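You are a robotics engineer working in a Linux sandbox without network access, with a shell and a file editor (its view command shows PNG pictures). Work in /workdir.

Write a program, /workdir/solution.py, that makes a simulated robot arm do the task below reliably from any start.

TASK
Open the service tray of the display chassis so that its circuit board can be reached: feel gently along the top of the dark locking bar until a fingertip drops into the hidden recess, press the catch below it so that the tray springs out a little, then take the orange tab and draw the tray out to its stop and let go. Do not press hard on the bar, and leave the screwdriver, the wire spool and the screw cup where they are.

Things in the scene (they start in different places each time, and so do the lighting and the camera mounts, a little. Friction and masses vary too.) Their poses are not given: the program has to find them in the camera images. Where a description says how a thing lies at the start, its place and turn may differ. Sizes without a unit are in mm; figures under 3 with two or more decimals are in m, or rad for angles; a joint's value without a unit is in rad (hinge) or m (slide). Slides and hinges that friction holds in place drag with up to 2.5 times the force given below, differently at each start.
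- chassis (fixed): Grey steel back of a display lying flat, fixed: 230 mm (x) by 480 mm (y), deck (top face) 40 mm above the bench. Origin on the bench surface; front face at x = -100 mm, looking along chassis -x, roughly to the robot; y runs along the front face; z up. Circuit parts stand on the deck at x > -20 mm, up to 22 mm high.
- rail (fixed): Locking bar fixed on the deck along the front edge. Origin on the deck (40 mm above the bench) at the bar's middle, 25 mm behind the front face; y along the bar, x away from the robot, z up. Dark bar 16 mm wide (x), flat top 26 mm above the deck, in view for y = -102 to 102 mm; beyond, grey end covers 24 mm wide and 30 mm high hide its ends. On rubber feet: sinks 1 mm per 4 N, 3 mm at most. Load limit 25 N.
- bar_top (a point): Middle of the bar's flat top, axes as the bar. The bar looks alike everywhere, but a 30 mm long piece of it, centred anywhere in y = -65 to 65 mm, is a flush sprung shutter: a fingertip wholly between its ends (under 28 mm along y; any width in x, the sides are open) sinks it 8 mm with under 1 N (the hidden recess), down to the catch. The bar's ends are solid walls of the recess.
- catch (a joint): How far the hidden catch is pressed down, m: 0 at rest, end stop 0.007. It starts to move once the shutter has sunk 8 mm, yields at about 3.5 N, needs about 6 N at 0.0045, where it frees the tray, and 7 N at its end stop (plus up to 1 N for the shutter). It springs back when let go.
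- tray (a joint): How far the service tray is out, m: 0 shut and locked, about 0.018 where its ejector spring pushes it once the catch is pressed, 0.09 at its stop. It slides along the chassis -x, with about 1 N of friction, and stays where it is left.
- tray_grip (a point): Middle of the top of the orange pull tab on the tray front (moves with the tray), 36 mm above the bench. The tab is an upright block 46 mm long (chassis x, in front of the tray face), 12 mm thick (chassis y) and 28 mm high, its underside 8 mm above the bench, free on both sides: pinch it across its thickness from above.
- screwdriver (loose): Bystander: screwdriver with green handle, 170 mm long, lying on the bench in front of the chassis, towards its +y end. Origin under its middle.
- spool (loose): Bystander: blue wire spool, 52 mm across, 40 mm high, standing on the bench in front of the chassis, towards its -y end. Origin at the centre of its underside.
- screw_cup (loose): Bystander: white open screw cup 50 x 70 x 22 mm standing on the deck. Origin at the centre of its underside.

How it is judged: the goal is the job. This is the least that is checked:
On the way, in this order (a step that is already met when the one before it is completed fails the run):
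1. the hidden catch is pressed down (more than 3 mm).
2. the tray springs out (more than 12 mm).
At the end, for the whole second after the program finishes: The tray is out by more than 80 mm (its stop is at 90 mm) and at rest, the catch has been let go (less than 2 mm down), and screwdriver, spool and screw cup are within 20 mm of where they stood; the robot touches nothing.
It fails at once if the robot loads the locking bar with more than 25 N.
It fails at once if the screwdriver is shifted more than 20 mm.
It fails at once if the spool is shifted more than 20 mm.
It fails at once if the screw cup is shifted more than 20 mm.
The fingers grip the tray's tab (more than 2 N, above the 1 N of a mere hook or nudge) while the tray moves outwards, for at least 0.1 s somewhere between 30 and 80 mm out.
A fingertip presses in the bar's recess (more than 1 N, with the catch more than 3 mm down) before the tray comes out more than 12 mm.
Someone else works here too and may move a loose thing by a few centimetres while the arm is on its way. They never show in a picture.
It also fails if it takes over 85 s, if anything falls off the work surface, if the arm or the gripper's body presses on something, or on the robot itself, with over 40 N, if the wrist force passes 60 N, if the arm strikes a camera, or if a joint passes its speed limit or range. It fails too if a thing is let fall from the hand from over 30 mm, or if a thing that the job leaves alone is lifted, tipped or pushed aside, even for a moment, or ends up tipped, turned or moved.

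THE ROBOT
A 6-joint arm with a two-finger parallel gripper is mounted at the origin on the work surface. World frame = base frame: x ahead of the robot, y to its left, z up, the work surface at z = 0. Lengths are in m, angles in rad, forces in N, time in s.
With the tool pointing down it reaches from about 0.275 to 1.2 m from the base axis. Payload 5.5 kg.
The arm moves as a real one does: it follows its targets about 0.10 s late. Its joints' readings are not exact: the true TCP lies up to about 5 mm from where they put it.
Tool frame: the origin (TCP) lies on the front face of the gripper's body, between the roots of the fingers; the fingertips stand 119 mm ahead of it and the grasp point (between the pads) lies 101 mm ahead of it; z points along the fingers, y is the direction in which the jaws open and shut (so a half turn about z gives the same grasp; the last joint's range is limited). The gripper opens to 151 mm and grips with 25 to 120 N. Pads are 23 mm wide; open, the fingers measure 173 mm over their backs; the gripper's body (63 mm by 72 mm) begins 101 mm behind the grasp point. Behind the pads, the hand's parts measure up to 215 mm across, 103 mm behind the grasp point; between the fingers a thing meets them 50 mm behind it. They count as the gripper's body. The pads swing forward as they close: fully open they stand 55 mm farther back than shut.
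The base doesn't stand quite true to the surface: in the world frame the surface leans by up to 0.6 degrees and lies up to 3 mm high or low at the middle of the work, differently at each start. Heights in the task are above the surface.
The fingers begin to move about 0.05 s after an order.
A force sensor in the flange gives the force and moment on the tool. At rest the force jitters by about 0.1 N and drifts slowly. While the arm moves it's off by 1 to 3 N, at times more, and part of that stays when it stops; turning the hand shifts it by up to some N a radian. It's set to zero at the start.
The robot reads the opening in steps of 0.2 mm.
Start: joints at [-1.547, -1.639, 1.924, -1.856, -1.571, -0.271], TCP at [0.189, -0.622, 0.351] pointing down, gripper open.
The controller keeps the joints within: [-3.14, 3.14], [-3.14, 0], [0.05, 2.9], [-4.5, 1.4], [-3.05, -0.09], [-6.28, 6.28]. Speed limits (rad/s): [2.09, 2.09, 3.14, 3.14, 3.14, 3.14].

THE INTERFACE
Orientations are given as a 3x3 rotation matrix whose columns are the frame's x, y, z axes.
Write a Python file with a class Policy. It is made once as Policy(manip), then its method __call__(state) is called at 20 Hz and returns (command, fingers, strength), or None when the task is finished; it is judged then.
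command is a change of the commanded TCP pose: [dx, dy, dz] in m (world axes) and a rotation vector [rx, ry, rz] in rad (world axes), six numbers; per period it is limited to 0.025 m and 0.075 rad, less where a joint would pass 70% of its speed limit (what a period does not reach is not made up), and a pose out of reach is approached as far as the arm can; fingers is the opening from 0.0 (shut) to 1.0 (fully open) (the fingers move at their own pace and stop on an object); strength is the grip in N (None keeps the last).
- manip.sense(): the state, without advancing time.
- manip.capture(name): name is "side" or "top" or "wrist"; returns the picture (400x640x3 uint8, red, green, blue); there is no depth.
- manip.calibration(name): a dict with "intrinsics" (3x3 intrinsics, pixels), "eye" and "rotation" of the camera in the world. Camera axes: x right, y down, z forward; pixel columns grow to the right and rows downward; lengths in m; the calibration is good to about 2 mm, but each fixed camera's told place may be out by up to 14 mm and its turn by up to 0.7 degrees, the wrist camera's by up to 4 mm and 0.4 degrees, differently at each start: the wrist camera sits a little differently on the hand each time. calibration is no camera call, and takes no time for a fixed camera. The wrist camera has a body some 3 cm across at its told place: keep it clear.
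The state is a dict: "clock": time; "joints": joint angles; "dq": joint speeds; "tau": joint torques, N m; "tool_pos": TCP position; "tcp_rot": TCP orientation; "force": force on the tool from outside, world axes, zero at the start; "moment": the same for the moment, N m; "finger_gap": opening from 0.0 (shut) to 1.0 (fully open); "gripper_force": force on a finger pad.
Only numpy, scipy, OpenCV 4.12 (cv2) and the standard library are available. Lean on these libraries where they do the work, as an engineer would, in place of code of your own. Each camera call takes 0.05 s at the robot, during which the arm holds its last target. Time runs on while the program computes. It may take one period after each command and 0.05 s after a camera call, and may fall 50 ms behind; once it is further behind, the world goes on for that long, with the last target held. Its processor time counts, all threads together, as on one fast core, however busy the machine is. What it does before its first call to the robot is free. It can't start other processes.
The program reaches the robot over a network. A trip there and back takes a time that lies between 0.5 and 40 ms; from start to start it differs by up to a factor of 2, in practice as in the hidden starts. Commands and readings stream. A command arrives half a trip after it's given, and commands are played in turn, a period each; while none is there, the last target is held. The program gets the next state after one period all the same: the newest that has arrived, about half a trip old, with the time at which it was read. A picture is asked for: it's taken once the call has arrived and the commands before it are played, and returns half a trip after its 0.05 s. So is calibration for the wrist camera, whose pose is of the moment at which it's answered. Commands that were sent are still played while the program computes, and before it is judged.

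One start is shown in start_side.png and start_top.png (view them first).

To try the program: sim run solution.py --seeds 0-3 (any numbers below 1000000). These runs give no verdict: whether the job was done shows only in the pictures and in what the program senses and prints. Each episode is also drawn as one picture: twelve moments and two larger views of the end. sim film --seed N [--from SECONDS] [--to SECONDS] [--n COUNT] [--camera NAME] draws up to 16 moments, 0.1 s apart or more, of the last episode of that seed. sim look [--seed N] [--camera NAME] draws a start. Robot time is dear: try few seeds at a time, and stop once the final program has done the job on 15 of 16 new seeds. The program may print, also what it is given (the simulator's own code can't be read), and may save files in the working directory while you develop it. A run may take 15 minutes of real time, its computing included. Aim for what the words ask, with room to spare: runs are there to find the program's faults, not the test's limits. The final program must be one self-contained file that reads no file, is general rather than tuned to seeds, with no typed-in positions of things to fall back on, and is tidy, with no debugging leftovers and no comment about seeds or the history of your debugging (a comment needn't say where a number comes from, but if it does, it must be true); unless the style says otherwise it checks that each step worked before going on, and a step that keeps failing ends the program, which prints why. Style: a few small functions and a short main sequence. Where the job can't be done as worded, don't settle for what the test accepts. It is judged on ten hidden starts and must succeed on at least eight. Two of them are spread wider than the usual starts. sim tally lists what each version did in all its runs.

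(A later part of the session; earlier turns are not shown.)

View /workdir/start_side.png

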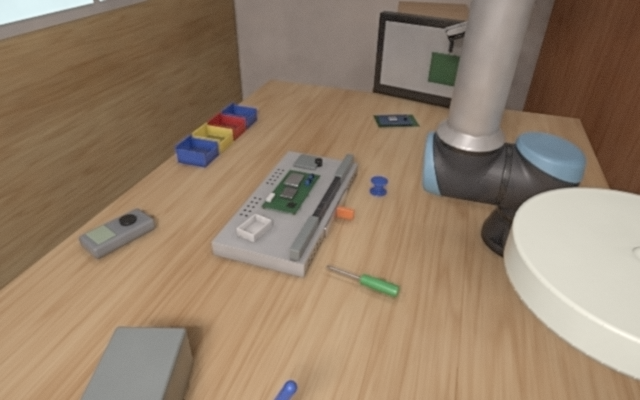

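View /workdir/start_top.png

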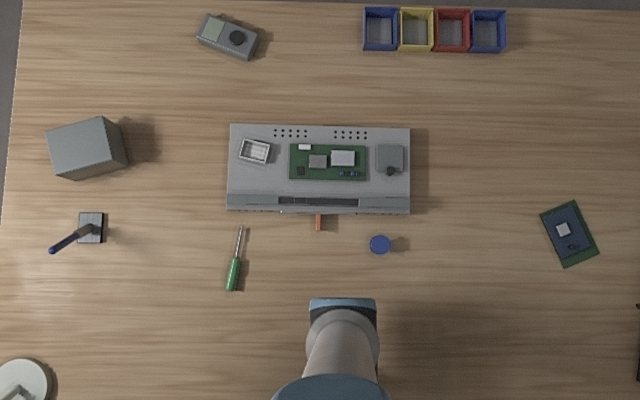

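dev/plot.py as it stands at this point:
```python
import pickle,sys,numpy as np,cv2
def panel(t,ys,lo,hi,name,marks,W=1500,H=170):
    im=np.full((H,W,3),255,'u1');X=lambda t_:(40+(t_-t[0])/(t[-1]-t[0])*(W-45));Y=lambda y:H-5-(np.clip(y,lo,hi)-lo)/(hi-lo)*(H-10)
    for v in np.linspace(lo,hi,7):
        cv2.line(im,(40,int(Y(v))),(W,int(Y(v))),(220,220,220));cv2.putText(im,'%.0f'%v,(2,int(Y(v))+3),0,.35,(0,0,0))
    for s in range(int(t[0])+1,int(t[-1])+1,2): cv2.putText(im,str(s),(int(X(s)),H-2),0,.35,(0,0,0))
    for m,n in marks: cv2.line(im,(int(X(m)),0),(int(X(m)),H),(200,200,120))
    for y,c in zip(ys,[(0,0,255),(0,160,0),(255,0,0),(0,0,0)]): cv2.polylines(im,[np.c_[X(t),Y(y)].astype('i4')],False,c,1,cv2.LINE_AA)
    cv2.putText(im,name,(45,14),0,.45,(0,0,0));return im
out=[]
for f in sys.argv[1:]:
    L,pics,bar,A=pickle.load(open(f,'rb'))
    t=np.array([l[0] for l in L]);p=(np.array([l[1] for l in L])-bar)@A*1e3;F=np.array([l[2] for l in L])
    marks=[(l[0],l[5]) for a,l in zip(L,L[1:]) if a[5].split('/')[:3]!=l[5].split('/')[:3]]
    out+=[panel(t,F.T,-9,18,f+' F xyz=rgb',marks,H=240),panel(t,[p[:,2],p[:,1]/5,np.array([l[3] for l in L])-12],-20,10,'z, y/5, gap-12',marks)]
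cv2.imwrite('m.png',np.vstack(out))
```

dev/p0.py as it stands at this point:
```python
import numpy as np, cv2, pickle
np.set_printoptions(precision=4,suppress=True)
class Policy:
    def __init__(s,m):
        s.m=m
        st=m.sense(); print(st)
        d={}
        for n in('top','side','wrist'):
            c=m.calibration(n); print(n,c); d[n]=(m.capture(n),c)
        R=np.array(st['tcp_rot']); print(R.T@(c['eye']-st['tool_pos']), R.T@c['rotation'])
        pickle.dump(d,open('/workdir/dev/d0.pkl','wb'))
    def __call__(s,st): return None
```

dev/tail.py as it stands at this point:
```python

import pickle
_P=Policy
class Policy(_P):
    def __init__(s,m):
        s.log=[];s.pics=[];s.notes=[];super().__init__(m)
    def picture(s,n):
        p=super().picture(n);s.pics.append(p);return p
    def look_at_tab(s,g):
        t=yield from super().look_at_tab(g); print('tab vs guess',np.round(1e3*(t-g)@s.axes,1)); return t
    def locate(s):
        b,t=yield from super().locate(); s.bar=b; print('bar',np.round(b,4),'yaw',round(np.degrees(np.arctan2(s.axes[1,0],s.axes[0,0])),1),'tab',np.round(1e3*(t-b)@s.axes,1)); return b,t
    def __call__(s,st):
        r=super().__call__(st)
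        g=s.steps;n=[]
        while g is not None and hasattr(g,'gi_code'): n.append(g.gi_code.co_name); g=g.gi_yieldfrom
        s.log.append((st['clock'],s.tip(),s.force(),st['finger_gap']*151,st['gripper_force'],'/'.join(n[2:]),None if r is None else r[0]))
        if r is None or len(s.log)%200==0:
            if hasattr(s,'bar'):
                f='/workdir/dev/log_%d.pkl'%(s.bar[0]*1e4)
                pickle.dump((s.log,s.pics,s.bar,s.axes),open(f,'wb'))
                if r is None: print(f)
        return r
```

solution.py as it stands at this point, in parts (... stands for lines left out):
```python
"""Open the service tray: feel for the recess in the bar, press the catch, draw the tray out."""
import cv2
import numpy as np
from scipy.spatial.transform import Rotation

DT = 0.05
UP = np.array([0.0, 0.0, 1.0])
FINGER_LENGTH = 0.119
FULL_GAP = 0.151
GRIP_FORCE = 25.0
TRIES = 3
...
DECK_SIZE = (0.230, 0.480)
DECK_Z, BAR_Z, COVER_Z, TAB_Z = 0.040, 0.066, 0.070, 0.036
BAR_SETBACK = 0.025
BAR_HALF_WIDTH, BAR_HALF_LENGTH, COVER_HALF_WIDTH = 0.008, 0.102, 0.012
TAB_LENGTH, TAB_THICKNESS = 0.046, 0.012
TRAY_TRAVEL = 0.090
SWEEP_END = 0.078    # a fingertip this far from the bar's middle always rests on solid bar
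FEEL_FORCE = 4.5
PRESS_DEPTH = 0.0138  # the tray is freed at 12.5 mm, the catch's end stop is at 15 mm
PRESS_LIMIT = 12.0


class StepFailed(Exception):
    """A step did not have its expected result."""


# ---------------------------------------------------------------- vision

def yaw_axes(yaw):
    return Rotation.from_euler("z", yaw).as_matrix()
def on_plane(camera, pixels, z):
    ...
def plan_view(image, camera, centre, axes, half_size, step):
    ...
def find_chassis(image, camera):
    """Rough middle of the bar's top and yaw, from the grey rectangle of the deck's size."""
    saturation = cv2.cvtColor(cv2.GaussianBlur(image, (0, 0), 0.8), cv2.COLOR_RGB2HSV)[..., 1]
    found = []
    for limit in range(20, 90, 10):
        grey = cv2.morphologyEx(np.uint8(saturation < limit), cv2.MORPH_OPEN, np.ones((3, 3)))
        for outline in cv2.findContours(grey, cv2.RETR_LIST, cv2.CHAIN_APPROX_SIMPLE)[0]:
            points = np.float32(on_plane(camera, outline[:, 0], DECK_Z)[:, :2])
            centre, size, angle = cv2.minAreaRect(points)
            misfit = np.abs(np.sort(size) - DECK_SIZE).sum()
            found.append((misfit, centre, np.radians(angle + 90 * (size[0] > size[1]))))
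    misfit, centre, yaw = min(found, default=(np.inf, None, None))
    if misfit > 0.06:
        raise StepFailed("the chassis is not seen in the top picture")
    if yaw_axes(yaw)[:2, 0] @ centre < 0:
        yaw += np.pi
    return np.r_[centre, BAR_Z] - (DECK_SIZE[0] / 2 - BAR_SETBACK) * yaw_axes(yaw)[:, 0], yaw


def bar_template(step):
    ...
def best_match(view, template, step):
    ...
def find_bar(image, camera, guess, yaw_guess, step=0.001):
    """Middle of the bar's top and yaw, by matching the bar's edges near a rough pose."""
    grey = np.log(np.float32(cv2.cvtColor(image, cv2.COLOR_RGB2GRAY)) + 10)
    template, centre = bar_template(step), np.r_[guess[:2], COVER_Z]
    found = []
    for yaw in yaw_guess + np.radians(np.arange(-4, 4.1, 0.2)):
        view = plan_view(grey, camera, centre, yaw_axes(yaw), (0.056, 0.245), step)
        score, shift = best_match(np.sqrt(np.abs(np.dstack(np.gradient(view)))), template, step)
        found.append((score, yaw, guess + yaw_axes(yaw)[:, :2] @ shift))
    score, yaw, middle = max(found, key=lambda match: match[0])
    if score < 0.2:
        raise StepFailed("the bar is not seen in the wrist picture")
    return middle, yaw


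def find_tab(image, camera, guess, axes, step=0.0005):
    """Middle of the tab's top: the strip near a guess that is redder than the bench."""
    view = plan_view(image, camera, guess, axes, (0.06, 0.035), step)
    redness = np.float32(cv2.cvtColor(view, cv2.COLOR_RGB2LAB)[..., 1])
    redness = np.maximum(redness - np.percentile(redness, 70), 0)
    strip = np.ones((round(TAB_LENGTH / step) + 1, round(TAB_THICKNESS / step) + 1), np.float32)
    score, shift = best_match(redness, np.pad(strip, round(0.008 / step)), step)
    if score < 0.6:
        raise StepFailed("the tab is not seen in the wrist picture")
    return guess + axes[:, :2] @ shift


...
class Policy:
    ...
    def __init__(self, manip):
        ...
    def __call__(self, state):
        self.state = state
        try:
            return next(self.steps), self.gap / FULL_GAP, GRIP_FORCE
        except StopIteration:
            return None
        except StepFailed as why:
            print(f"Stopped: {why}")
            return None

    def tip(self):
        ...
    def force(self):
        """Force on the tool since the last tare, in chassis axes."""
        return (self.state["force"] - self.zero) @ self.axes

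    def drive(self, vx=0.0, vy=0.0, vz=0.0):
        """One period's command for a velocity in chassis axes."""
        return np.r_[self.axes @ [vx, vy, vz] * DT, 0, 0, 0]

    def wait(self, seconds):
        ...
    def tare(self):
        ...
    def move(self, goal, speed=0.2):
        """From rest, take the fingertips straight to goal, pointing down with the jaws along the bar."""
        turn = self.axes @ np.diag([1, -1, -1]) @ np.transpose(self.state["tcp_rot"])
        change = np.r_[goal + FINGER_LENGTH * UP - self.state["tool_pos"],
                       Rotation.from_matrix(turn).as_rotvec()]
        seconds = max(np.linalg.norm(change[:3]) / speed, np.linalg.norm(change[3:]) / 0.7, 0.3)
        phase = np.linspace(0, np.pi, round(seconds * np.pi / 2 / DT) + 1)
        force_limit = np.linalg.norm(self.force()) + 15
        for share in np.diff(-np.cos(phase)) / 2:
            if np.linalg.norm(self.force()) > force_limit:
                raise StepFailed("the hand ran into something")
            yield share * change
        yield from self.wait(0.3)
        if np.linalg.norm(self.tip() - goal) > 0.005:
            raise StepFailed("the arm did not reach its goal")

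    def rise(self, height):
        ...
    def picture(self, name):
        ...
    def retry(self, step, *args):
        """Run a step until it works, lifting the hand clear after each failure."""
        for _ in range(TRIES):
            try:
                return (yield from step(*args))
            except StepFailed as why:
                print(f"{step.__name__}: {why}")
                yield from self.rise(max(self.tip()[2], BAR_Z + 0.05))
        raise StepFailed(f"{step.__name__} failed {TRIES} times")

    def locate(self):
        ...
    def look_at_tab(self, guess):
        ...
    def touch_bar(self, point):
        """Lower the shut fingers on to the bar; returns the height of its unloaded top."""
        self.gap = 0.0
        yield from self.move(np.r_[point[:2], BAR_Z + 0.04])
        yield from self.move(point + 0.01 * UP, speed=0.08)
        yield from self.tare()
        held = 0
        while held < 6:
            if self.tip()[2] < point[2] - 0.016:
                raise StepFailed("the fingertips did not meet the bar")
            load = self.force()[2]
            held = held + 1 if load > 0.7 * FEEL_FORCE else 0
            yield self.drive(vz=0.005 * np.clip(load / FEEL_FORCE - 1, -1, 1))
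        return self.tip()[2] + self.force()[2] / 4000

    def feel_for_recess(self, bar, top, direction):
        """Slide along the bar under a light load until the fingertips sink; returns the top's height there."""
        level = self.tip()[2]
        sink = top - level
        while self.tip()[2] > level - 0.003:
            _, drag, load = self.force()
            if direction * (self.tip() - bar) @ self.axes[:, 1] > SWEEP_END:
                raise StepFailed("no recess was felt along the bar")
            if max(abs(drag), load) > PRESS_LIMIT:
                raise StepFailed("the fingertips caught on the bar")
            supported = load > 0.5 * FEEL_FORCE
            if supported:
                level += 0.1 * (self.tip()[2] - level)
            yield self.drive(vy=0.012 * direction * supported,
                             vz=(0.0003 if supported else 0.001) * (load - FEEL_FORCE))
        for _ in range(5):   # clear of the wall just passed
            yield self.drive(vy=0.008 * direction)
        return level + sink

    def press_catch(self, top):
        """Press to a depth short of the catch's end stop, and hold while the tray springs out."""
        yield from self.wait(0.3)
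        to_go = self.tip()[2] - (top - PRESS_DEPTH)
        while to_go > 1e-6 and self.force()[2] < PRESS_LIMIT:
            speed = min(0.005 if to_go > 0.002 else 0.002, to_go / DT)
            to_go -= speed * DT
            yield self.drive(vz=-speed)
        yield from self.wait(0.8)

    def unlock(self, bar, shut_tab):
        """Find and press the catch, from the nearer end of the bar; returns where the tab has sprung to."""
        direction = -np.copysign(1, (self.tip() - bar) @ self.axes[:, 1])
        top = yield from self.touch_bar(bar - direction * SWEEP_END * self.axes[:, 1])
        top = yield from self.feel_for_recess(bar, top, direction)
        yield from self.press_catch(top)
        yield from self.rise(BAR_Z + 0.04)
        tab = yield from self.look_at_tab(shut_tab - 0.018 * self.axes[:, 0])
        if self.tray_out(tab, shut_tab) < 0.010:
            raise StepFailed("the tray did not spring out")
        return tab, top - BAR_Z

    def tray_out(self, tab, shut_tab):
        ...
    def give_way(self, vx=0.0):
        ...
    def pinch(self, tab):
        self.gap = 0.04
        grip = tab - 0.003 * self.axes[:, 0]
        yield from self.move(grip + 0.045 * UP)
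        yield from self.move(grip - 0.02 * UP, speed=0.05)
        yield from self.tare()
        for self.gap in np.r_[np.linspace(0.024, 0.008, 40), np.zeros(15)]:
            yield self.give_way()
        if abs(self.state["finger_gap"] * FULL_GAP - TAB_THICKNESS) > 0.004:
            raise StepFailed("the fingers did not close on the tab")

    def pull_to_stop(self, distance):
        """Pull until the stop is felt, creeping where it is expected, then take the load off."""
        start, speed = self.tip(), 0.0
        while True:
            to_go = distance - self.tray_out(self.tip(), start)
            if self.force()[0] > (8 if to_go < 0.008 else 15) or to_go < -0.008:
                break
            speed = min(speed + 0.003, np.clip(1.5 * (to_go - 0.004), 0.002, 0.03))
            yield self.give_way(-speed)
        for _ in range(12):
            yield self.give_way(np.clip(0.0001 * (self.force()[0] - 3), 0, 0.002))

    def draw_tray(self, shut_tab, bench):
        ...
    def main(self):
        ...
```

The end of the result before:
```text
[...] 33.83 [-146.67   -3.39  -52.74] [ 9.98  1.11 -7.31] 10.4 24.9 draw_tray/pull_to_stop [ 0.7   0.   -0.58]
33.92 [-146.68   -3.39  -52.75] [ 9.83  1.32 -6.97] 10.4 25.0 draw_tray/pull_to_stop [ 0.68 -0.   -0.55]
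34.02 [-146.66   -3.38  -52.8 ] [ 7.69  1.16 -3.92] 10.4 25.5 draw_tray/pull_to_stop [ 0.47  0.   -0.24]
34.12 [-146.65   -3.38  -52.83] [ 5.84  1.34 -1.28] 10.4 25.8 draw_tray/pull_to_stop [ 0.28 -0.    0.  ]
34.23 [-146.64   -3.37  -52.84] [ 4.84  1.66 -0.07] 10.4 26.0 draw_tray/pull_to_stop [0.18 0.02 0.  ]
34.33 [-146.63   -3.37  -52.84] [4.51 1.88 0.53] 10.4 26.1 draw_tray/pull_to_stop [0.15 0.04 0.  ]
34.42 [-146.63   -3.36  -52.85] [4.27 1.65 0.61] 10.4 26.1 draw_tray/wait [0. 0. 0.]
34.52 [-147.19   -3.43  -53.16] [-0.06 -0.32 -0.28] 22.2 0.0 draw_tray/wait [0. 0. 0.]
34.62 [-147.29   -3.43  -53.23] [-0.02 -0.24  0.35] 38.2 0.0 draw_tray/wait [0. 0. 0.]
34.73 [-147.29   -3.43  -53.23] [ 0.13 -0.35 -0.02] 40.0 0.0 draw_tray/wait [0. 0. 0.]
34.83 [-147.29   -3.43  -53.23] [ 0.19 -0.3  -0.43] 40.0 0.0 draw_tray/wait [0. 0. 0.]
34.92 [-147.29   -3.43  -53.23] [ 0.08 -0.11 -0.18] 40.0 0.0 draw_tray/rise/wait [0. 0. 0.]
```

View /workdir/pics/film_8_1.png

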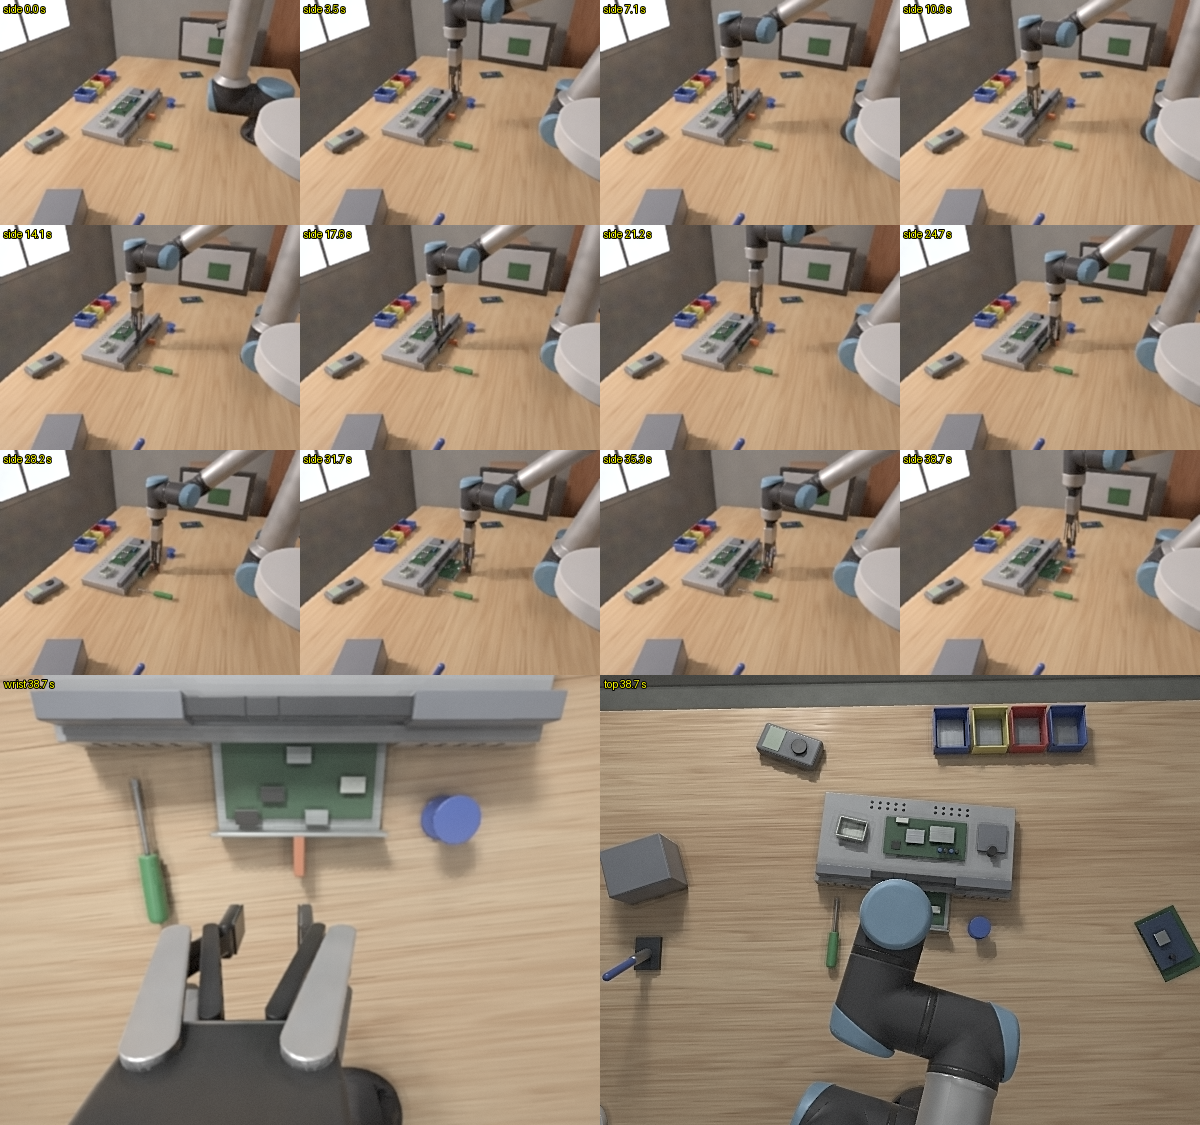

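```bash
cd /workdir; mkdir -p dev/looks; for s in $(seq 10 39); do f=$(sim look --seed $s --camera top | awk '{print $2}'); cp $f dev/looks/$s.png; done
cat > dev/d.py <<'E'
import cv2,numpy as np,pickle,glob,sys,time
exec(open('solution.py').read())
c=pickle.load(open('dev/d0.pkl','rb'))['top'][1]
def fc2(image,camera,step=0.005):
    rgb=np.float32(image)+1
    warmth=np.clip(np.log(rgb[...,0]/rgb[...,2]),0,0.3)
    deck=np.ones([2*round(size/2/step)+1 for size in DECK_SIZE],np.float32)
    template=-np.pad(deck,round(0.03/step))
    centre=on_plane(camera,[camera['intrinsics'][:2,2]],DECK_Z)[0]
    found=[]
    for yaw in np.radians(np.arange(-60,61,1.5)):
        s,sh=best_match(plan_view(warmth,camera,centre,yaw_axes(yaw),(.7,.7),step),template,step)
        found.append((s,yaw,centre+yaw_axes(yaw)[:,:2]@(sh-[.09,0])))
    return max(found,key=lambda m:m[0])
ims=[]
for f in sorted(glob.glob('dev/looks/*.png')):
    im=cv2.imread(f);ims.append(cv2.resize(im,(320,200),interpolation=cv2.INTER_AREA))
    try:b,y=find_chassis(im[...,::-1].copy(),c)
    except StepFailed: b,y=np.zeros(3),0
    t=time.time();s,y2,b2=fc2(im[...,::-1],c)
    print(f,b.round(3),round((np.degrees(y)+180)%360-180,1),'|',round(s,2),((b2-b)[:2]*1e3).round(),round(np.degrees(y2),1),round(time.time()-t,2))
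cv2.imwrite('m.png',np.vstack([np.hstack(ims[i:i+5]) for i in range(0,30,5)]))
E
python3 dev/d.py
```

View /workdir/m.png

```text
dev/looks/10.png [0.564 0.019 0.066] -20.0 | 0.97 [-0.  2.] -19.5 0.29
dev/looks/11.png [ 0.545 -0.014  0.066] -14.7 | 0.94 [2. 1.] -15.0 0.28
dev/looks/12.png [0.601 0.207 0.066] -9.4 | 0.97 [ 2. -2.] -9.0 0.28
dev/looks/13.png [0.606 0.131 0.066] 19.4 | 0.97 [4. 2.] 19.5 0.34
dev/looks/14.png [0.583 0.022 0.066] -8.7 | 0.97 [ 1. -2.] -9.0 0.28
dev/looks/15.png [0.565 0.106 0.066] -26.0 | 0.96 [ 3. -0.] -25.5 0.28
dev/looks/16.png [ 0.54  -0.091  0.066] -18.6 | 0.97 [ 3. -1.] -18.0 0.29
dev/looks/17.png [0.583 0.037 0.066] 17.7 | 0.97 [1. 1.] 18.0 0.31
dev/looks/18.png [0.479 0.167 0.066] -20.8 | 0.97 [2. 1.] -21.0 0.3
dev/looks/19.png [0.554 0.185 0.066] -7.5 | 0.97 [2. 2.] -7.5 0.29
dev/looks/20.png [0.485 0.075 0.066] 10.4 | 0.98 [ 2. -1.] 10.5 0.28
dev/looks/21.png [0.459 0.019 0.066] -21.0 | 0.98 [2. 2.] -21.0 0.28
dev/looks/22.png [ 0.571 -0.023  0.066] 4.4 | 0.96 [0. 1.] 4.5 0.29
dev/looks/23.png [0.634 0.136 0.066] -8.0 | 0.97 [1. 1.] -7.5 0.28
dev/looks/24.png [ 0.52  -0.129  0.066] -4.1 | 0.96 [5. 3.] -4.5 0.29
dev/looks/25.png [ 0.587 -0.066  0.066] 2.4 | 0.96 [1. 3.] 1.5 0.28
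dev/looks/26.png [ 0.618 -0.115  0.066] 4.2 | 0.96 [0. 2.] 4.5 0.28
dev/looks/27.png [0.565 0.037 0.066] 3.0 | 0.97 [1. 0.] 3.0 0.28
dev/looks/28.png [ 0.598 -0.012  0.066] -14.6 | 0.97 [1. 1.] -15.0 0.28
dev/looks/29.png [0.491 0.062 0.066] 21.5 | 0.96 [-0.  2.] 21.0 0.28
dev/looks/30.png [ 0.503 -0.079  0.066] -10.0 | 0.97 [1. 1.] -10.5 0.29
dev/looks/31.png [ 0.584 -0.131  0.066] -2.7 | 0.93 [5. 3.] -3.0 0.28
dev/looks/32.png [0.565 0.108 0.066] 23.4 | 0.96 [ 4. -0.] 24.0 0.29
dev/looks/33.png [0.548 0.13  0.066] -3.9 | 0.95 [ 2. -1.] -4.5 0.27
dev/looks/34.png [0.573 0.023 0.066] 6.8 | 0.96 [ 2. -2.] 7.5 0.28
dev/looks/35.png [0.521 0.068 0.066] 12.3 | 0.95 [2. 2.] 12.0 0.28
dev/looks/36.png [0.552 0.036 0.066] -14.7 | 0.97 [3. 0.] -15.0 0.29
dev/looks/37.png [ 0.533 -0.101  0.066] 9.8 | 0.98 [1. 0.] 10.5 0.29
dev/looks/38.png [ 0.509 -0.143  0.066] -4.6 | 0.97 [-1.  4.] -4.5 0.28
dev/looks/39.png [0.55  0.098 0.066] 13.4 | 0.97 [ 1. -1.] 13.5 0.28
```

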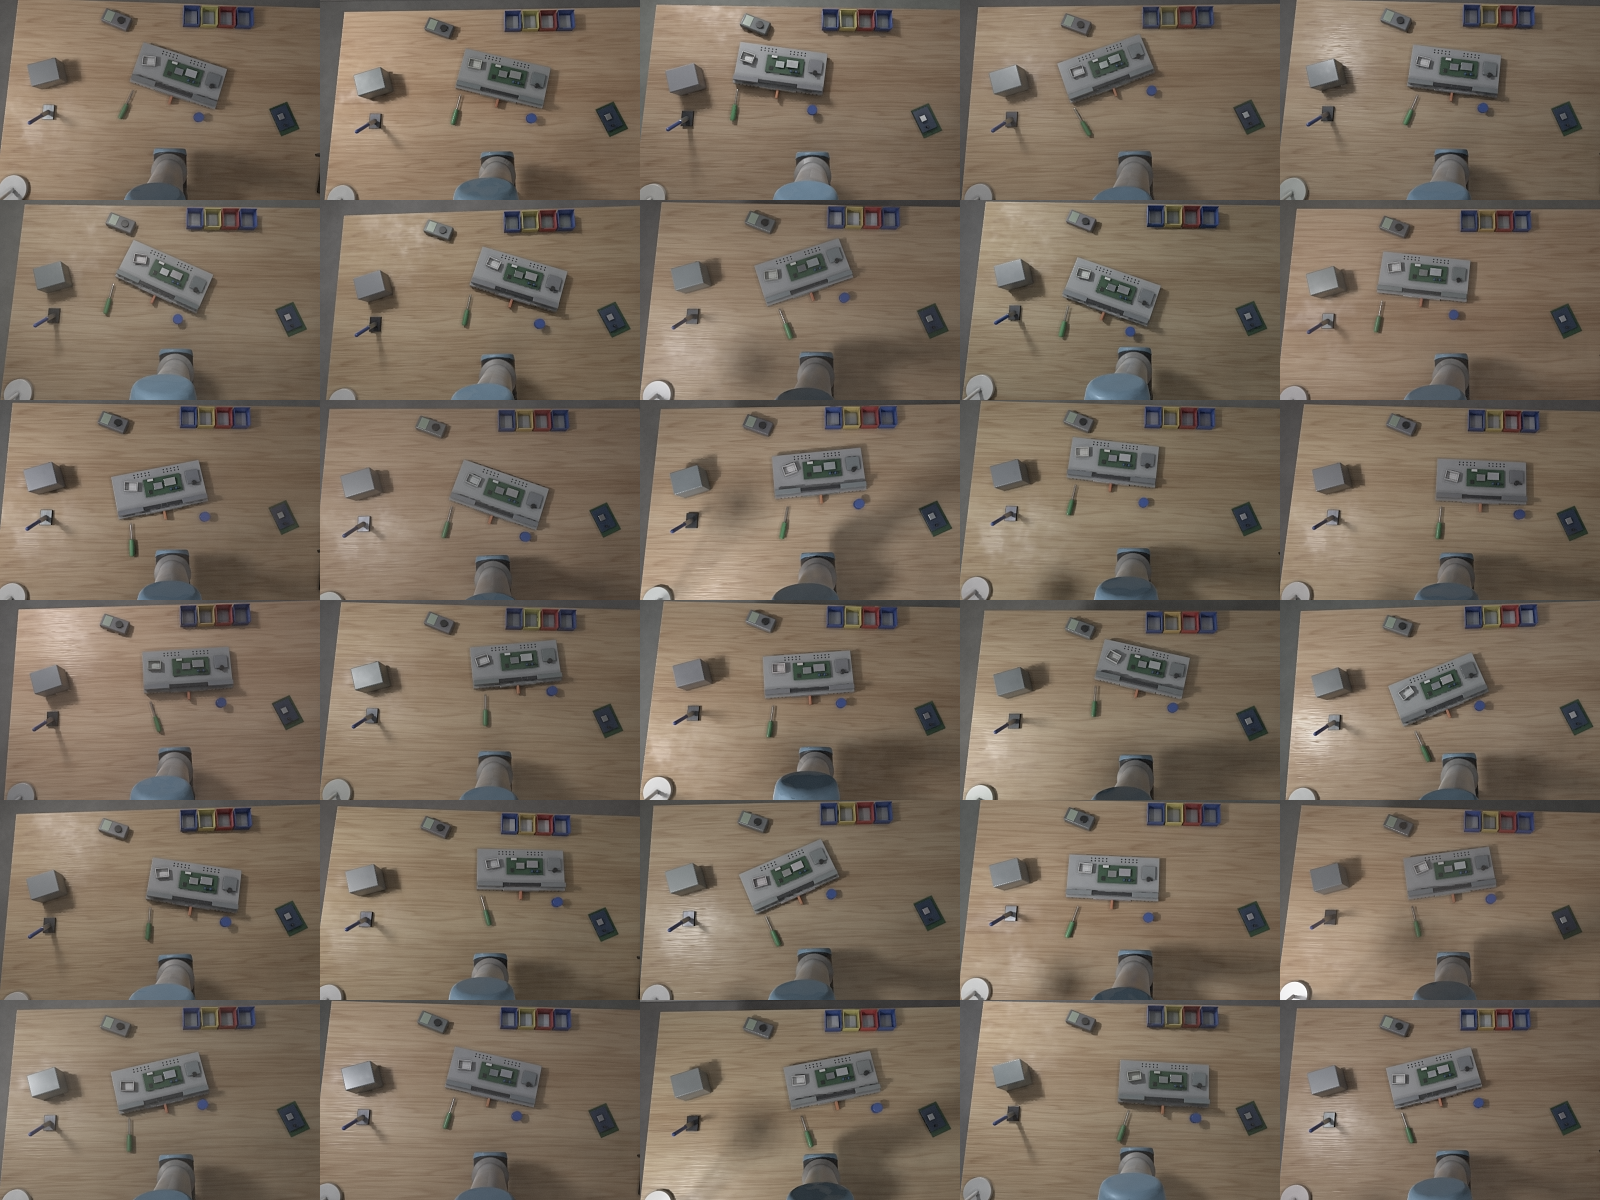

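```bash
cd /workdir; cat > solution.py <<'E'
"""Open the service tray: feel for the recess in the bar, press the catch, draw the tray out.

Lengths are in m and forces in N. Chassis axes: x away from the robot, y along the bar, z up.
"""
import cv2
import numpy as np
from scipy.spatial.transform import Rotation

DT = 0.05
UP = np.array([0.0, 0.0, 1.0])
FINGER_LENGTH, FULL_GAP = 0.119, 0.151
TRIES = 3

# The chassis; heights are above the bench.
DECK_SIZE = (0.230, 0.480)
DECK_Z, BAR_Z, COVER_Z, TAB_Z = 0.040, 0.066, 0.070, 0.036
BAR_SETBACK = 0.025
BAR_HALF_WIDTH, BAR_HALF_LENGTH, COVER_HALF_WIDTH = 0.008, 0.102, 0.012
BAR_STIFFNESS = 4000.0
TAB_LENGTH, TAB_THICKNESS = 0.046, 0.012
TRAY_SPRUNG, TRAY_TRAVEL = 0.018, 0.090

SWEEP_END = 0.081     # here the fingertips rest on solid bar, clear of the end covers
PRESS_DEPTH = 0.0138  # the tray is freed at 12.5 mm; the catch's end stop is at 15 mm
FEEL_FORCE, BAR_FORCE_LIMIT = 5.0, 12.0
OPEN_GAP, GRIP_FORCE = 0.04, 25.0


class StepFailed(Exception):
    """A step did not have its expected result."""


# ---------------------------------------------------------------- vision

def yaw_axes(yaw):
    return Rotation.from_euler("z", yaw).as_matrix()


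def plan_view(image, camera, centre, axes, half_size, step):
    """Resample a level patch round centre: the row grows with the axes' x, the column with y."""
    rows, cols = (round(half / step) for half in half_size)
    corner = centre - step * (rows * axes[:, 0] + cols * axes[:, 1])
    plane = np.c_[step * axes[:, 1], step * axes[:, 0], corner - camera["eye"]]
    homography = camera["intrinsics"] @ camera["rotation"].T @ plane
    return cv2.warpPerspective(image, homography, (2 * cols + 1, 2 * rows + 1),
                               flags=cv2.INTER_LINEAR | cv2.WARP_INVERSE_MAP,
                               borderMode=cv2.BORDER_REPLICATE)


def best_match(view, template, step):
    """Score of the template's best fit, and its offset from the middle of the view."""
    scores = cv2.matchTemplate(view, template, cv2.TM_CCOEFF_NORMED)
    _, score, _, (col, row) = cv2.minMaxLoc(scores)
    return score, step * np.array([row - scores.shape[0] // 2, col - scores.shape[1] // 2, 0])


def box_template(size, margin, step):
    box = np.ones([2 * round(side / 2 / step) + 1 for side in size], np.float32)
    return np.pad(box, round(margin / step))


def bar_template(step):
    """Edges of the bar and its end covers in two channels: lengthwise and crosswise."""
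    rows, cols = round(0.016 / step), round(0.2 / step)
    x, y = step * np.abs(np.mgrid[-rows:rows + 1, -cols:cols + 1])
    half_width = np.where(y < BAR_HALF_LENGTH, BAR_HALF_WIDTH, COVER_HALF_WIDTH)
    lengthwise = np.exp(-((x - half_width) / 0.0015) ** 2)
    crosswise = np.exp(-((y - BAR_HALF_LENGTH) / 0.0015) ** 2) * (x < BAR_HALF_WIDTH)
    return np.float32(np.dstack([lengthwise, 3 * crosswise]))


def find_chassis(image, camera, step=0.005):
    """Rough middle of the bar's top and chassis axes, from the grey deck on the wooden bench."""
    rgb = np.float32(image) + 1
    greyness = -np.clip(np.log(rgb[..., 0] / rgb[..., 2]), 0, 0.3)
    sight = camera["rotation"][:, 2]
    centre = camera["eye"] + sight * (DECK_Z - camera["eye"][2]) / sight[2]
    template, found = box_template(DECK_SIZE, 0.03, step), []
    for axes in map(yaw_axes, np.radians(np.arange(-60, 61, 1.5))):
        view = plan_view(greyness, camera, centre, axes, (0.7, 0.7), step)
        found.append((*best_match(view, template, step), axes))
    score, shift, axes = max(found, key=lambda match: match[0])
    if score < 0.5:
        raise StepFailed("the chassis is not seen in the top picture")
    return centre + axes @ (shift + [BAR_SETBACK - DECK_SIZE[0] / 2, 0, BAR_Z - DECK_Z]), axes


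def find_bar(image, camera, guess, rough_axes, step=0.001):
    """Middle of the bar's top and chassis axes, from the bar's edges near a rough pose."""
    grey = np.log(np.float32(cv2.cvtColor(image, cv2.COLOR_RGB2GRAY)) + 10)
    template, found = bar_template(step), []
    for turn in np.radians(np.arange(-4, 4.1, 0.2)):
        axes = rough_axes @ yaw_axes(turn)
        view = plan_view(grey, camera, np.r_[guess[:2], COVER_Z], axes, (0.056, 0.245), step)
        edges = np.sqrt(np.abs(np.dstack(np.gradient(view))))
        found.append((*best_match(edges, template, step), axes))
    score, shift, axes = max(found, key=lambda match: match[0])
    if score < 0.2:
        raise StepFailed("the bar is not seen in the wrist picture")
    return guess + axes @ shift, axes


def find_tab(image, camera, guess, axes, step=0.0005):
    """Middle of the tab's top: the strip near a guess that is redder than the bench."""
    view = plan_view(image, camera, guess, axes, (0.06, 0.035), step)
    redness = np.float32(cv2.cvtColor(view, cv2.COLOR_RGB2LAB)[..., 1])
    redness = np.maximum(redness - np.percentile(redness, 70), 0)
    score, shift = best_match(redness, box_template((TAB_LENGTH, TAB_THICKNESS), 0.008, step), step)
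    if score < 0.6:
        raise StepFailed("the tab is not seen in the wrist picture")
    return guess + axes @ shift


# ---------------------------------------------------------------- robot

class Policy:
    """Each step is a generator that yields one change of the TCP pose per control period."""

    def __init__(self, manip):
        self.manip = manip
        self.state = manip.sense()
        self.gap = 0.0           # ordered finger opening
        self.zero = np.zeros(3)  # force reading at the last tare
        self.axes = np.eye(3)    # chassis axes in the world
        self.shut_tab = None     # where the tab was with the tray shut
        self.tab = None          # where it is now
        self.steps = self.main()

    def __call__(self, state):
        self.state = state
        try:
            return next(self.steps), self.gap / FULL_GAP, GRIP_FORCE
        except StepFailed as why:
            print(f"Stopped: {why}")
        except StopIteration:
            print(f"Done: the tray is {1000 * self.tray_out():.0f} mm out")
        return None

    def main(self):
        rough_bar, self.axes = find_chassis(*self.picture("top"))
        bar = yield from self.retry(self.locate, rough_bar)
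        height_error = yield from self.retry(self.unlock, bar)
        yield from self.retry(self.draw_tray, height_error)

    def retry(self, step, *args):
        """Run a step until it works, lifting the hand clear after each failure."""
        for _ in range(TRIES):
            try:
                return (yield from step(*args))
            except StepFailed as why:
                print(f"{step.__name__}: {why}")
                yield from self.rise()
        raise StepFailed(f"{step.__name__} failed {TRIES} times")

    # Sensing and moving

    def picture(self, name):
        return self.manip.capture(name), self.manip.calibration(name)

    def tip(self):
        return self.state["tool_pos"] + FINGER_LENGTH * self.state["tcp_rot"][:, 2]

    def force(self):
        """Force on the tool since the last tare, in chassis axes."""
        return (self.state["force"] - self.zero) @ self.axes

    def tray_out(self):
        return (self.shut_tab - self.tab) @ self.axes[:, 0]

    def drive(self, vx=0.0, vy=0.0, vz=0.0):
        """One period's command for a velocity in chassis axes."""
        return np.r_[self.axes @ [vx, vy, vz] * DT, 0, 0, 0]

    def give_way(self, vx=0.0):
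        """Like drive along the tray's slide, yielding to forces across it."""
        excess = self.force() - np.clip(self.force(), -1, 1)
        return self.drive(vx, *np.clip([0.0003, 0.00015] * excess[1:], -0.004, 0.004))

    def wait(self, seconds):
        for _ in range(round(seconds / DT)):
            yield self.drive()

    def tare(self):
        readings = []
        for command in self.wait(0.25):
            readings.append(self.state["force"])
            yield command
        self.zero = np.mean(readings, axis=0)

    def move(self, goal, speed=0.2):
        """From rest, take the fingertips straight to goal, pointing down, jaws along the bar."""
        turn = Rotation.from_matrix(self.axes @ np.diag([1, -1, -1]) @ self.state["tcp_rot"].T)
        shift = goal + FINGER_LENGTH * UP - self.state["tool_pos"]
        seconds = max(np.linalg.norm(shift) / speed, turn.magnitude() / 0.7, 0.3)
        phase = np.linspace(0, np.pi, round(seconds * np.pi / 2 / DT) + 1)
        force_limit = np.linalg.norm(self.force()) + 15
        for share in np.diff(-np.cos(phase)) / 2:
            if np.linalg.norm(self.force()) > force_limit:
                raise StepFailed("the hand ran into something")
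            yield share * np.r_[shift, turn.as_rotvec()]
        yield from self.wait(0.3)
        if np.linalg.norm(self.tip() - goal) > 0.005:
            raise StepFailed("the arm did not reach its goal")

    def rise(self):
        """Lift the fingertips straight up until they are above everything on the chassis."""
        yield from self.wait(0.3)
        yield from self.move(np.r_[self.tip()[:2], max(self.tip()[2], BAR_Z + 0.04)], speed=0.12)

    # Looking

    def locate(self, rough_bar):
        """Measure the chassis axes and the tab; returns the middle of the bar's top."""
        yield from self.move(rough_bar + self.axes @ [-0.07, 0.015, 0.08], speed=0.35)
        view = self.picture("wrist")
        bar, self.axes = find_bar(*view, rough_bar, self.axes)
        guess = bar + self.axes @ [-BAR_SETBACK - TAB_LENGTH / 2, 0, TAB_Z - BAR_Z]
        self.tab = self.shut_tab = find_tab(*view, guess, self.axes)
        return bar

    def look_at_tab(self, guess):
        """Measure the tab with the wrist camera over its centre line."""
        camera_y = (self.manip.calibration("wrist")["eye"] - self.tip()) @ self.axes[:, 1]
        yield from self.move(guess + self.axes @ [-0.015, -camera_y, 0.125])
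        self.tab = find_tab(*self.picture("wrist"), guess, self.axes)

    # Unlocking

    def unlock(self, bar):
        """Find and press the catch; returns how much higher than expected the bar was felt."""
        direction = -np.copysign(1, (self.tip() - bar) @ self.axes[:, 1])
        yield from self.touch_bar(bar - direction * SWEEP_END * self.axes[:, 1])
        top = yield from self.feel_for_recess(bar, direction)
        yield from self.press_catch(top)
        yield from self.rise()
        yield from self.look_at_tab(self.shut_tab - TRAY_SPRUNG * self.axes[:, 0])
        if self.tray_out() < 0.012:
            raise StepFailed("the tray did not spring out")
        return top - BAR_Z

    def touch_bar(self, point):
        """Lower the shut fingers until they rest lightly on the bar."""
        yield from self.move(point + 0.04 * UP)
        yield from self.move(point + 0.01 * UP, speed=0.08)
        yield from self.tare()
        held = 0
        while held < 6:
            if self.tip()[2] < point[2] - 0.016:
                raise StepFailed("the fingertips did not meet the bar")
            share = self.force()[2] / FEEL_FORCE
            held = held + 1 if share > 0.7 else 0
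            yield self.drive(vz=0.005 * np.clip(share - 1, -1, 1))

    def feel_for_recess(self, bar, direction):
        """Slide under a light load until the fingertips sink; returns the bar's unloaded height."""
        top = self.tip()[2] + self.force()[2] / BAR_STIFFNESS
        while self.tip()[2] > top - 0.0045:
            _, drag, load = self.force()
            if direction * (self.tip() - bar) @ self.axes[:, 1] > SWEEP_END:
                raise StepFailed("no recess was felt along the bar")
            if max(abs(drag), load) > BAR_FORCE_LIMIT:
                raise StepFailed("the fingertips caught on the bar")
            if load > 0.65 * FEEL_FORCE:
                top += 0.1 * (self.tip()[2] + load / BAR_STIFFNESS - top)
                yield self.drive(vy=0.012 * direction, vz=0.0003 * (load - FEEL_FORCE))
            else:
                yield self.drive(vz=0.0008 * (load - FEEL_FORCE))
        for _ in range(5):  # on towards the middle of the recess
            yield self.drive(vy=0.008 * direction)
        return top

    def press_catch(self, top):
        """Press to a depth short of the catch's end stop, and hold while the tray springs out."""
        yield from self.wait(0.3)
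        to_go = self.tip()[2] - (top - PRESS_DEPTH)
        while to_go > 1e-6 and self.force()[2] < BAR_FORCE_LIMIT:
            speed = min(0.005 if to_go > 0.002 else 0.002, to_go / DT)
            to_go -= speed * DT
            yield self.drive(vz=-speed)
        yield from self.wait(0.7)

    # Drawing the tray

    def draw_tray(self, height_error):
        """Take the tab, draw it out, let go, and check the result by camera."""
        self.gap = OPEN_GAP
        try:
            yield from self.pinch(self.tab + self.axes @ [-0.003, 0, height_error - 0.02])
            yield from self.pull_to_stop()
        finally:
            self.gap = OPEN_GAP
        yield from self.wait(0.3)
        yield from self.rise()
        yield from self.look_at_tab(self.tab)
        if self.tray_out() < TRAY_TRAVEL - 0.006:
            raise StepFailed(f"the tray is only {1000 * self.tray_out():.0f} mm out")

    def pinch(self, point):
        """Close the fingers on the tab no faster than the hand can centre itself on it."""
        yield from self.move(point + 0.065 * UP)
        yield from self.move(point, speed=0.05)
        yield from self.tare()
        self.gap = TAB_THICKNESS + 0.014
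        for _ in range(round(12 / DT)):
            if abs(self.force()[1]) < 4:
                self.gap = max(self.gap - 0.006 * DT, 0)
                if self.gap < TAB_THICKNESS / 2:
                    break
            yield self.give_way()
        held = self.state["finger_gap"] * FULL_GAP
        if abs(held - TAB_THICKNESS) > 0.004 or self.state["gripper_force"] < GRIP_FORCE / 2:
            raise StepFailed("the fingers did not close on the tab")
        self.gap = 0.0

    def pull_to_stop(self):
        """Pull until the stop is felt, creeping where it is expected, then take the load off."""
        tab_from_tip, speed = self.tab - self.tip(), 0.0
        for _ in range(round(12 / DT)):
            self.tab[:2] = (self.tip() + tab_from_tip)[:2]
            to_go = TRAY_TRAVEL - self.tray_out()
            if self.force()[0] > (7 if to_go < 0.008 else 12) or to_go < -0.008:
                break
            speed = min(speed + 0.003, np.clip(1.5 * (to_go - 0.004), 0.002, 0.03))
            yield self.give_way(-speed)
        for _ in range(12):
            yield self.give_way(np.clip(0.0001 * (self.force()[0] - 3), 0, 0.002))
E
cat > dev/tail.py <<'E'

import pickle
_P=Policy
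_bm=best_match; _sc=[]
def best_match(v,t,s):
    r=_bm(v,t,s); _sc.append((s,r[0])); return r
class Policy(_P):
    def __init__(s,m):
        s.log=[];s.pics=[];super().__init__(m)
    def picture(s,n):
        p=super().picture(n);s.pics.append(p);return p
    def look_at_tab(s,g):
        yield from super().look_at_tab(g); print('out %.1f'%(1e3*s.tray_out()),'score %.2f'%_sc[-1][1],end='; ')
    def press_catch(s,top):
        print('recess y %.0f top %.1f'%(1e3*(s.tip()-s.bar)@s.axes[:,1],1e3*(top-BAR_Z)),end='; ')
        yield from super().press_catch(top)
    def locate(s,r):
        b=yield from super().locate(r); s.bar=b; print('bar',np.round(b[:2],3),'yaw',round(np.degrees(np.arctan2(s.axes[1,0],s.axes[0,0])),1),'tab',np.round(1e3*(s.tab-b)@s.axes,1)[:2],'scores',[round(max(c for q,c in _sc if q==k),2) for k in(.005,.001,.0005)]); return b
    def __call__(s,st):
        r=super().__call__(st)
        g=s.steps;n=[]
        while g is not None and hasattr(g,'gi_code'):
            if not n or n[-1]!=g.gi_code.co_name: n.append(g.gi_code.co_name)
            g=g.gi_yieldfrom
        s.log.append((st['clock'],s.tip(),s.force(),st['finger_gap']*151,st['gripper_force'],'/'.join(n[2:]),None if r is None else r[0]))
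        if r is None and hasattr(s,'bar'):
            f='/workdir/dev/log_%d.pkl'%(s.bar[0]*1e4)
            pickle.dump((s.log,s.pics,s.bar,s.axes),open(f,'wb'))
            print(f,{k:round(float(max([np.linalg.norm(l[2]) for l in s.log if k in l[5]]+[0])),1) for k in('touch','feel','press','pinch','pull')})
        return r
E
cat solution.py dev/tail.py > dev/t.py; for s in 12 15 21 38; do sim run dev/t.py --seeds $s; done | tee dev/out; python3 dev/plot.py $(grep -o 'dev/log_[0-9]*.pkl' dev/out)
```

View /workdir/m.png

```text
seed 12: ran (41.73 s, 0.89 s of it while the program computed)
  peaks (forces smoothed over 0.04 s; joint_speed as a share of its limit): {'wrist_N': 10.61, 'joint_speed': 0.41}
  printed:
    bar [0.604 0.185] yaw -6.9 tab [-52.5  -1. ] scores [0.97, 0.6, 0.88]
    recess y 22 top -3.5; out 18.0 score 0.89; out 89.7 score 0.89; Done: the tray is 90 mm out
    /workdir/dev/log_6042.pkl {'touch': 5.4, 'feel': 8.6, 'press': 8.1, 'pinch': 7.2, 'pull': 11.4}
seed 12 drawn, picture: /workdir/pics/film_9_12.png
1 run
seed 15: ran (48.03 s, 0.92 s of it while the program computed)
  peaks (forces smoothed over 0.04 s; joint_speed as a share of its limit): {'wrist_N': 10.2, 'joint_speed': 0.4}
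  printed:
    bar [0.562 0.109] yaw -23.4 tab [-52.5  -0.5] scores [0.97, 0.54, 0.9]
    recess y -25 top -5.9; out 19.0 score 0.90; out 89.8 score 0.90; Done: the tray is 90 mm out
    /workdir/dev/log_5622.pkl {'touch': 5.5, 'feel': 7.5, 'press': 8.9, 'pinch': 7.6, 'pull': 10.9}
seed 15 drawn, picture: /workdir/pics/film_10_15.png
1 run
seed 21: ran (42.02 s, 0.9 s of it while the program computed)
  peaks (forces smoothed over 0.04 s; joint_speed as a share of its limit): {'wrist_N': 11.38, 'joint_speed': 0.37}
  printed:
    bar [ 0.479 -0.015] yaw -19.8 tab [-53.  -1.] scores [0.97, 0.56, 0.9]
    recess y -6 top -0.8; out 19.0 score 0.90; out 90.5 score 0.91; Done: the tray is 90 mm out
    /workdir/dev/log_4791.pkl {'touch': 5.2, 'feel': 8.5, 'press': 8.9, 'pinch': 5.9, 'pull': 12.3}
seed 21 drawn, picture: /workdir/pics/film_11_21.png
1 run
seed 38: ran (40.61 s, 0.9 s of it while the program computed)
  peaks (forces smoothed over 0.04 s; joint_speed as a share of its limit): {'wrist_N': 9.84, 'joint_speed': 0.29}
  printed:
    bar [ 0.503 -0.139] yaw -2.2 tab [-53.   0.] scores [0.97, 0.58, 0.88]
    recess y 6 top -2.1; out 20.5 score 0.89; out 90.1 score 0.89; Done: the tray is 90 mm out
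    /workdir/dev/log_5028.pkl {'touch': 5.8, 'feel': 8.1, 'press': 8.8, 'pinch': 5.7, 'pull': 10.3}
seed 38 drawn, picture: /workdir/pics/film_12_38.png
1 run
```

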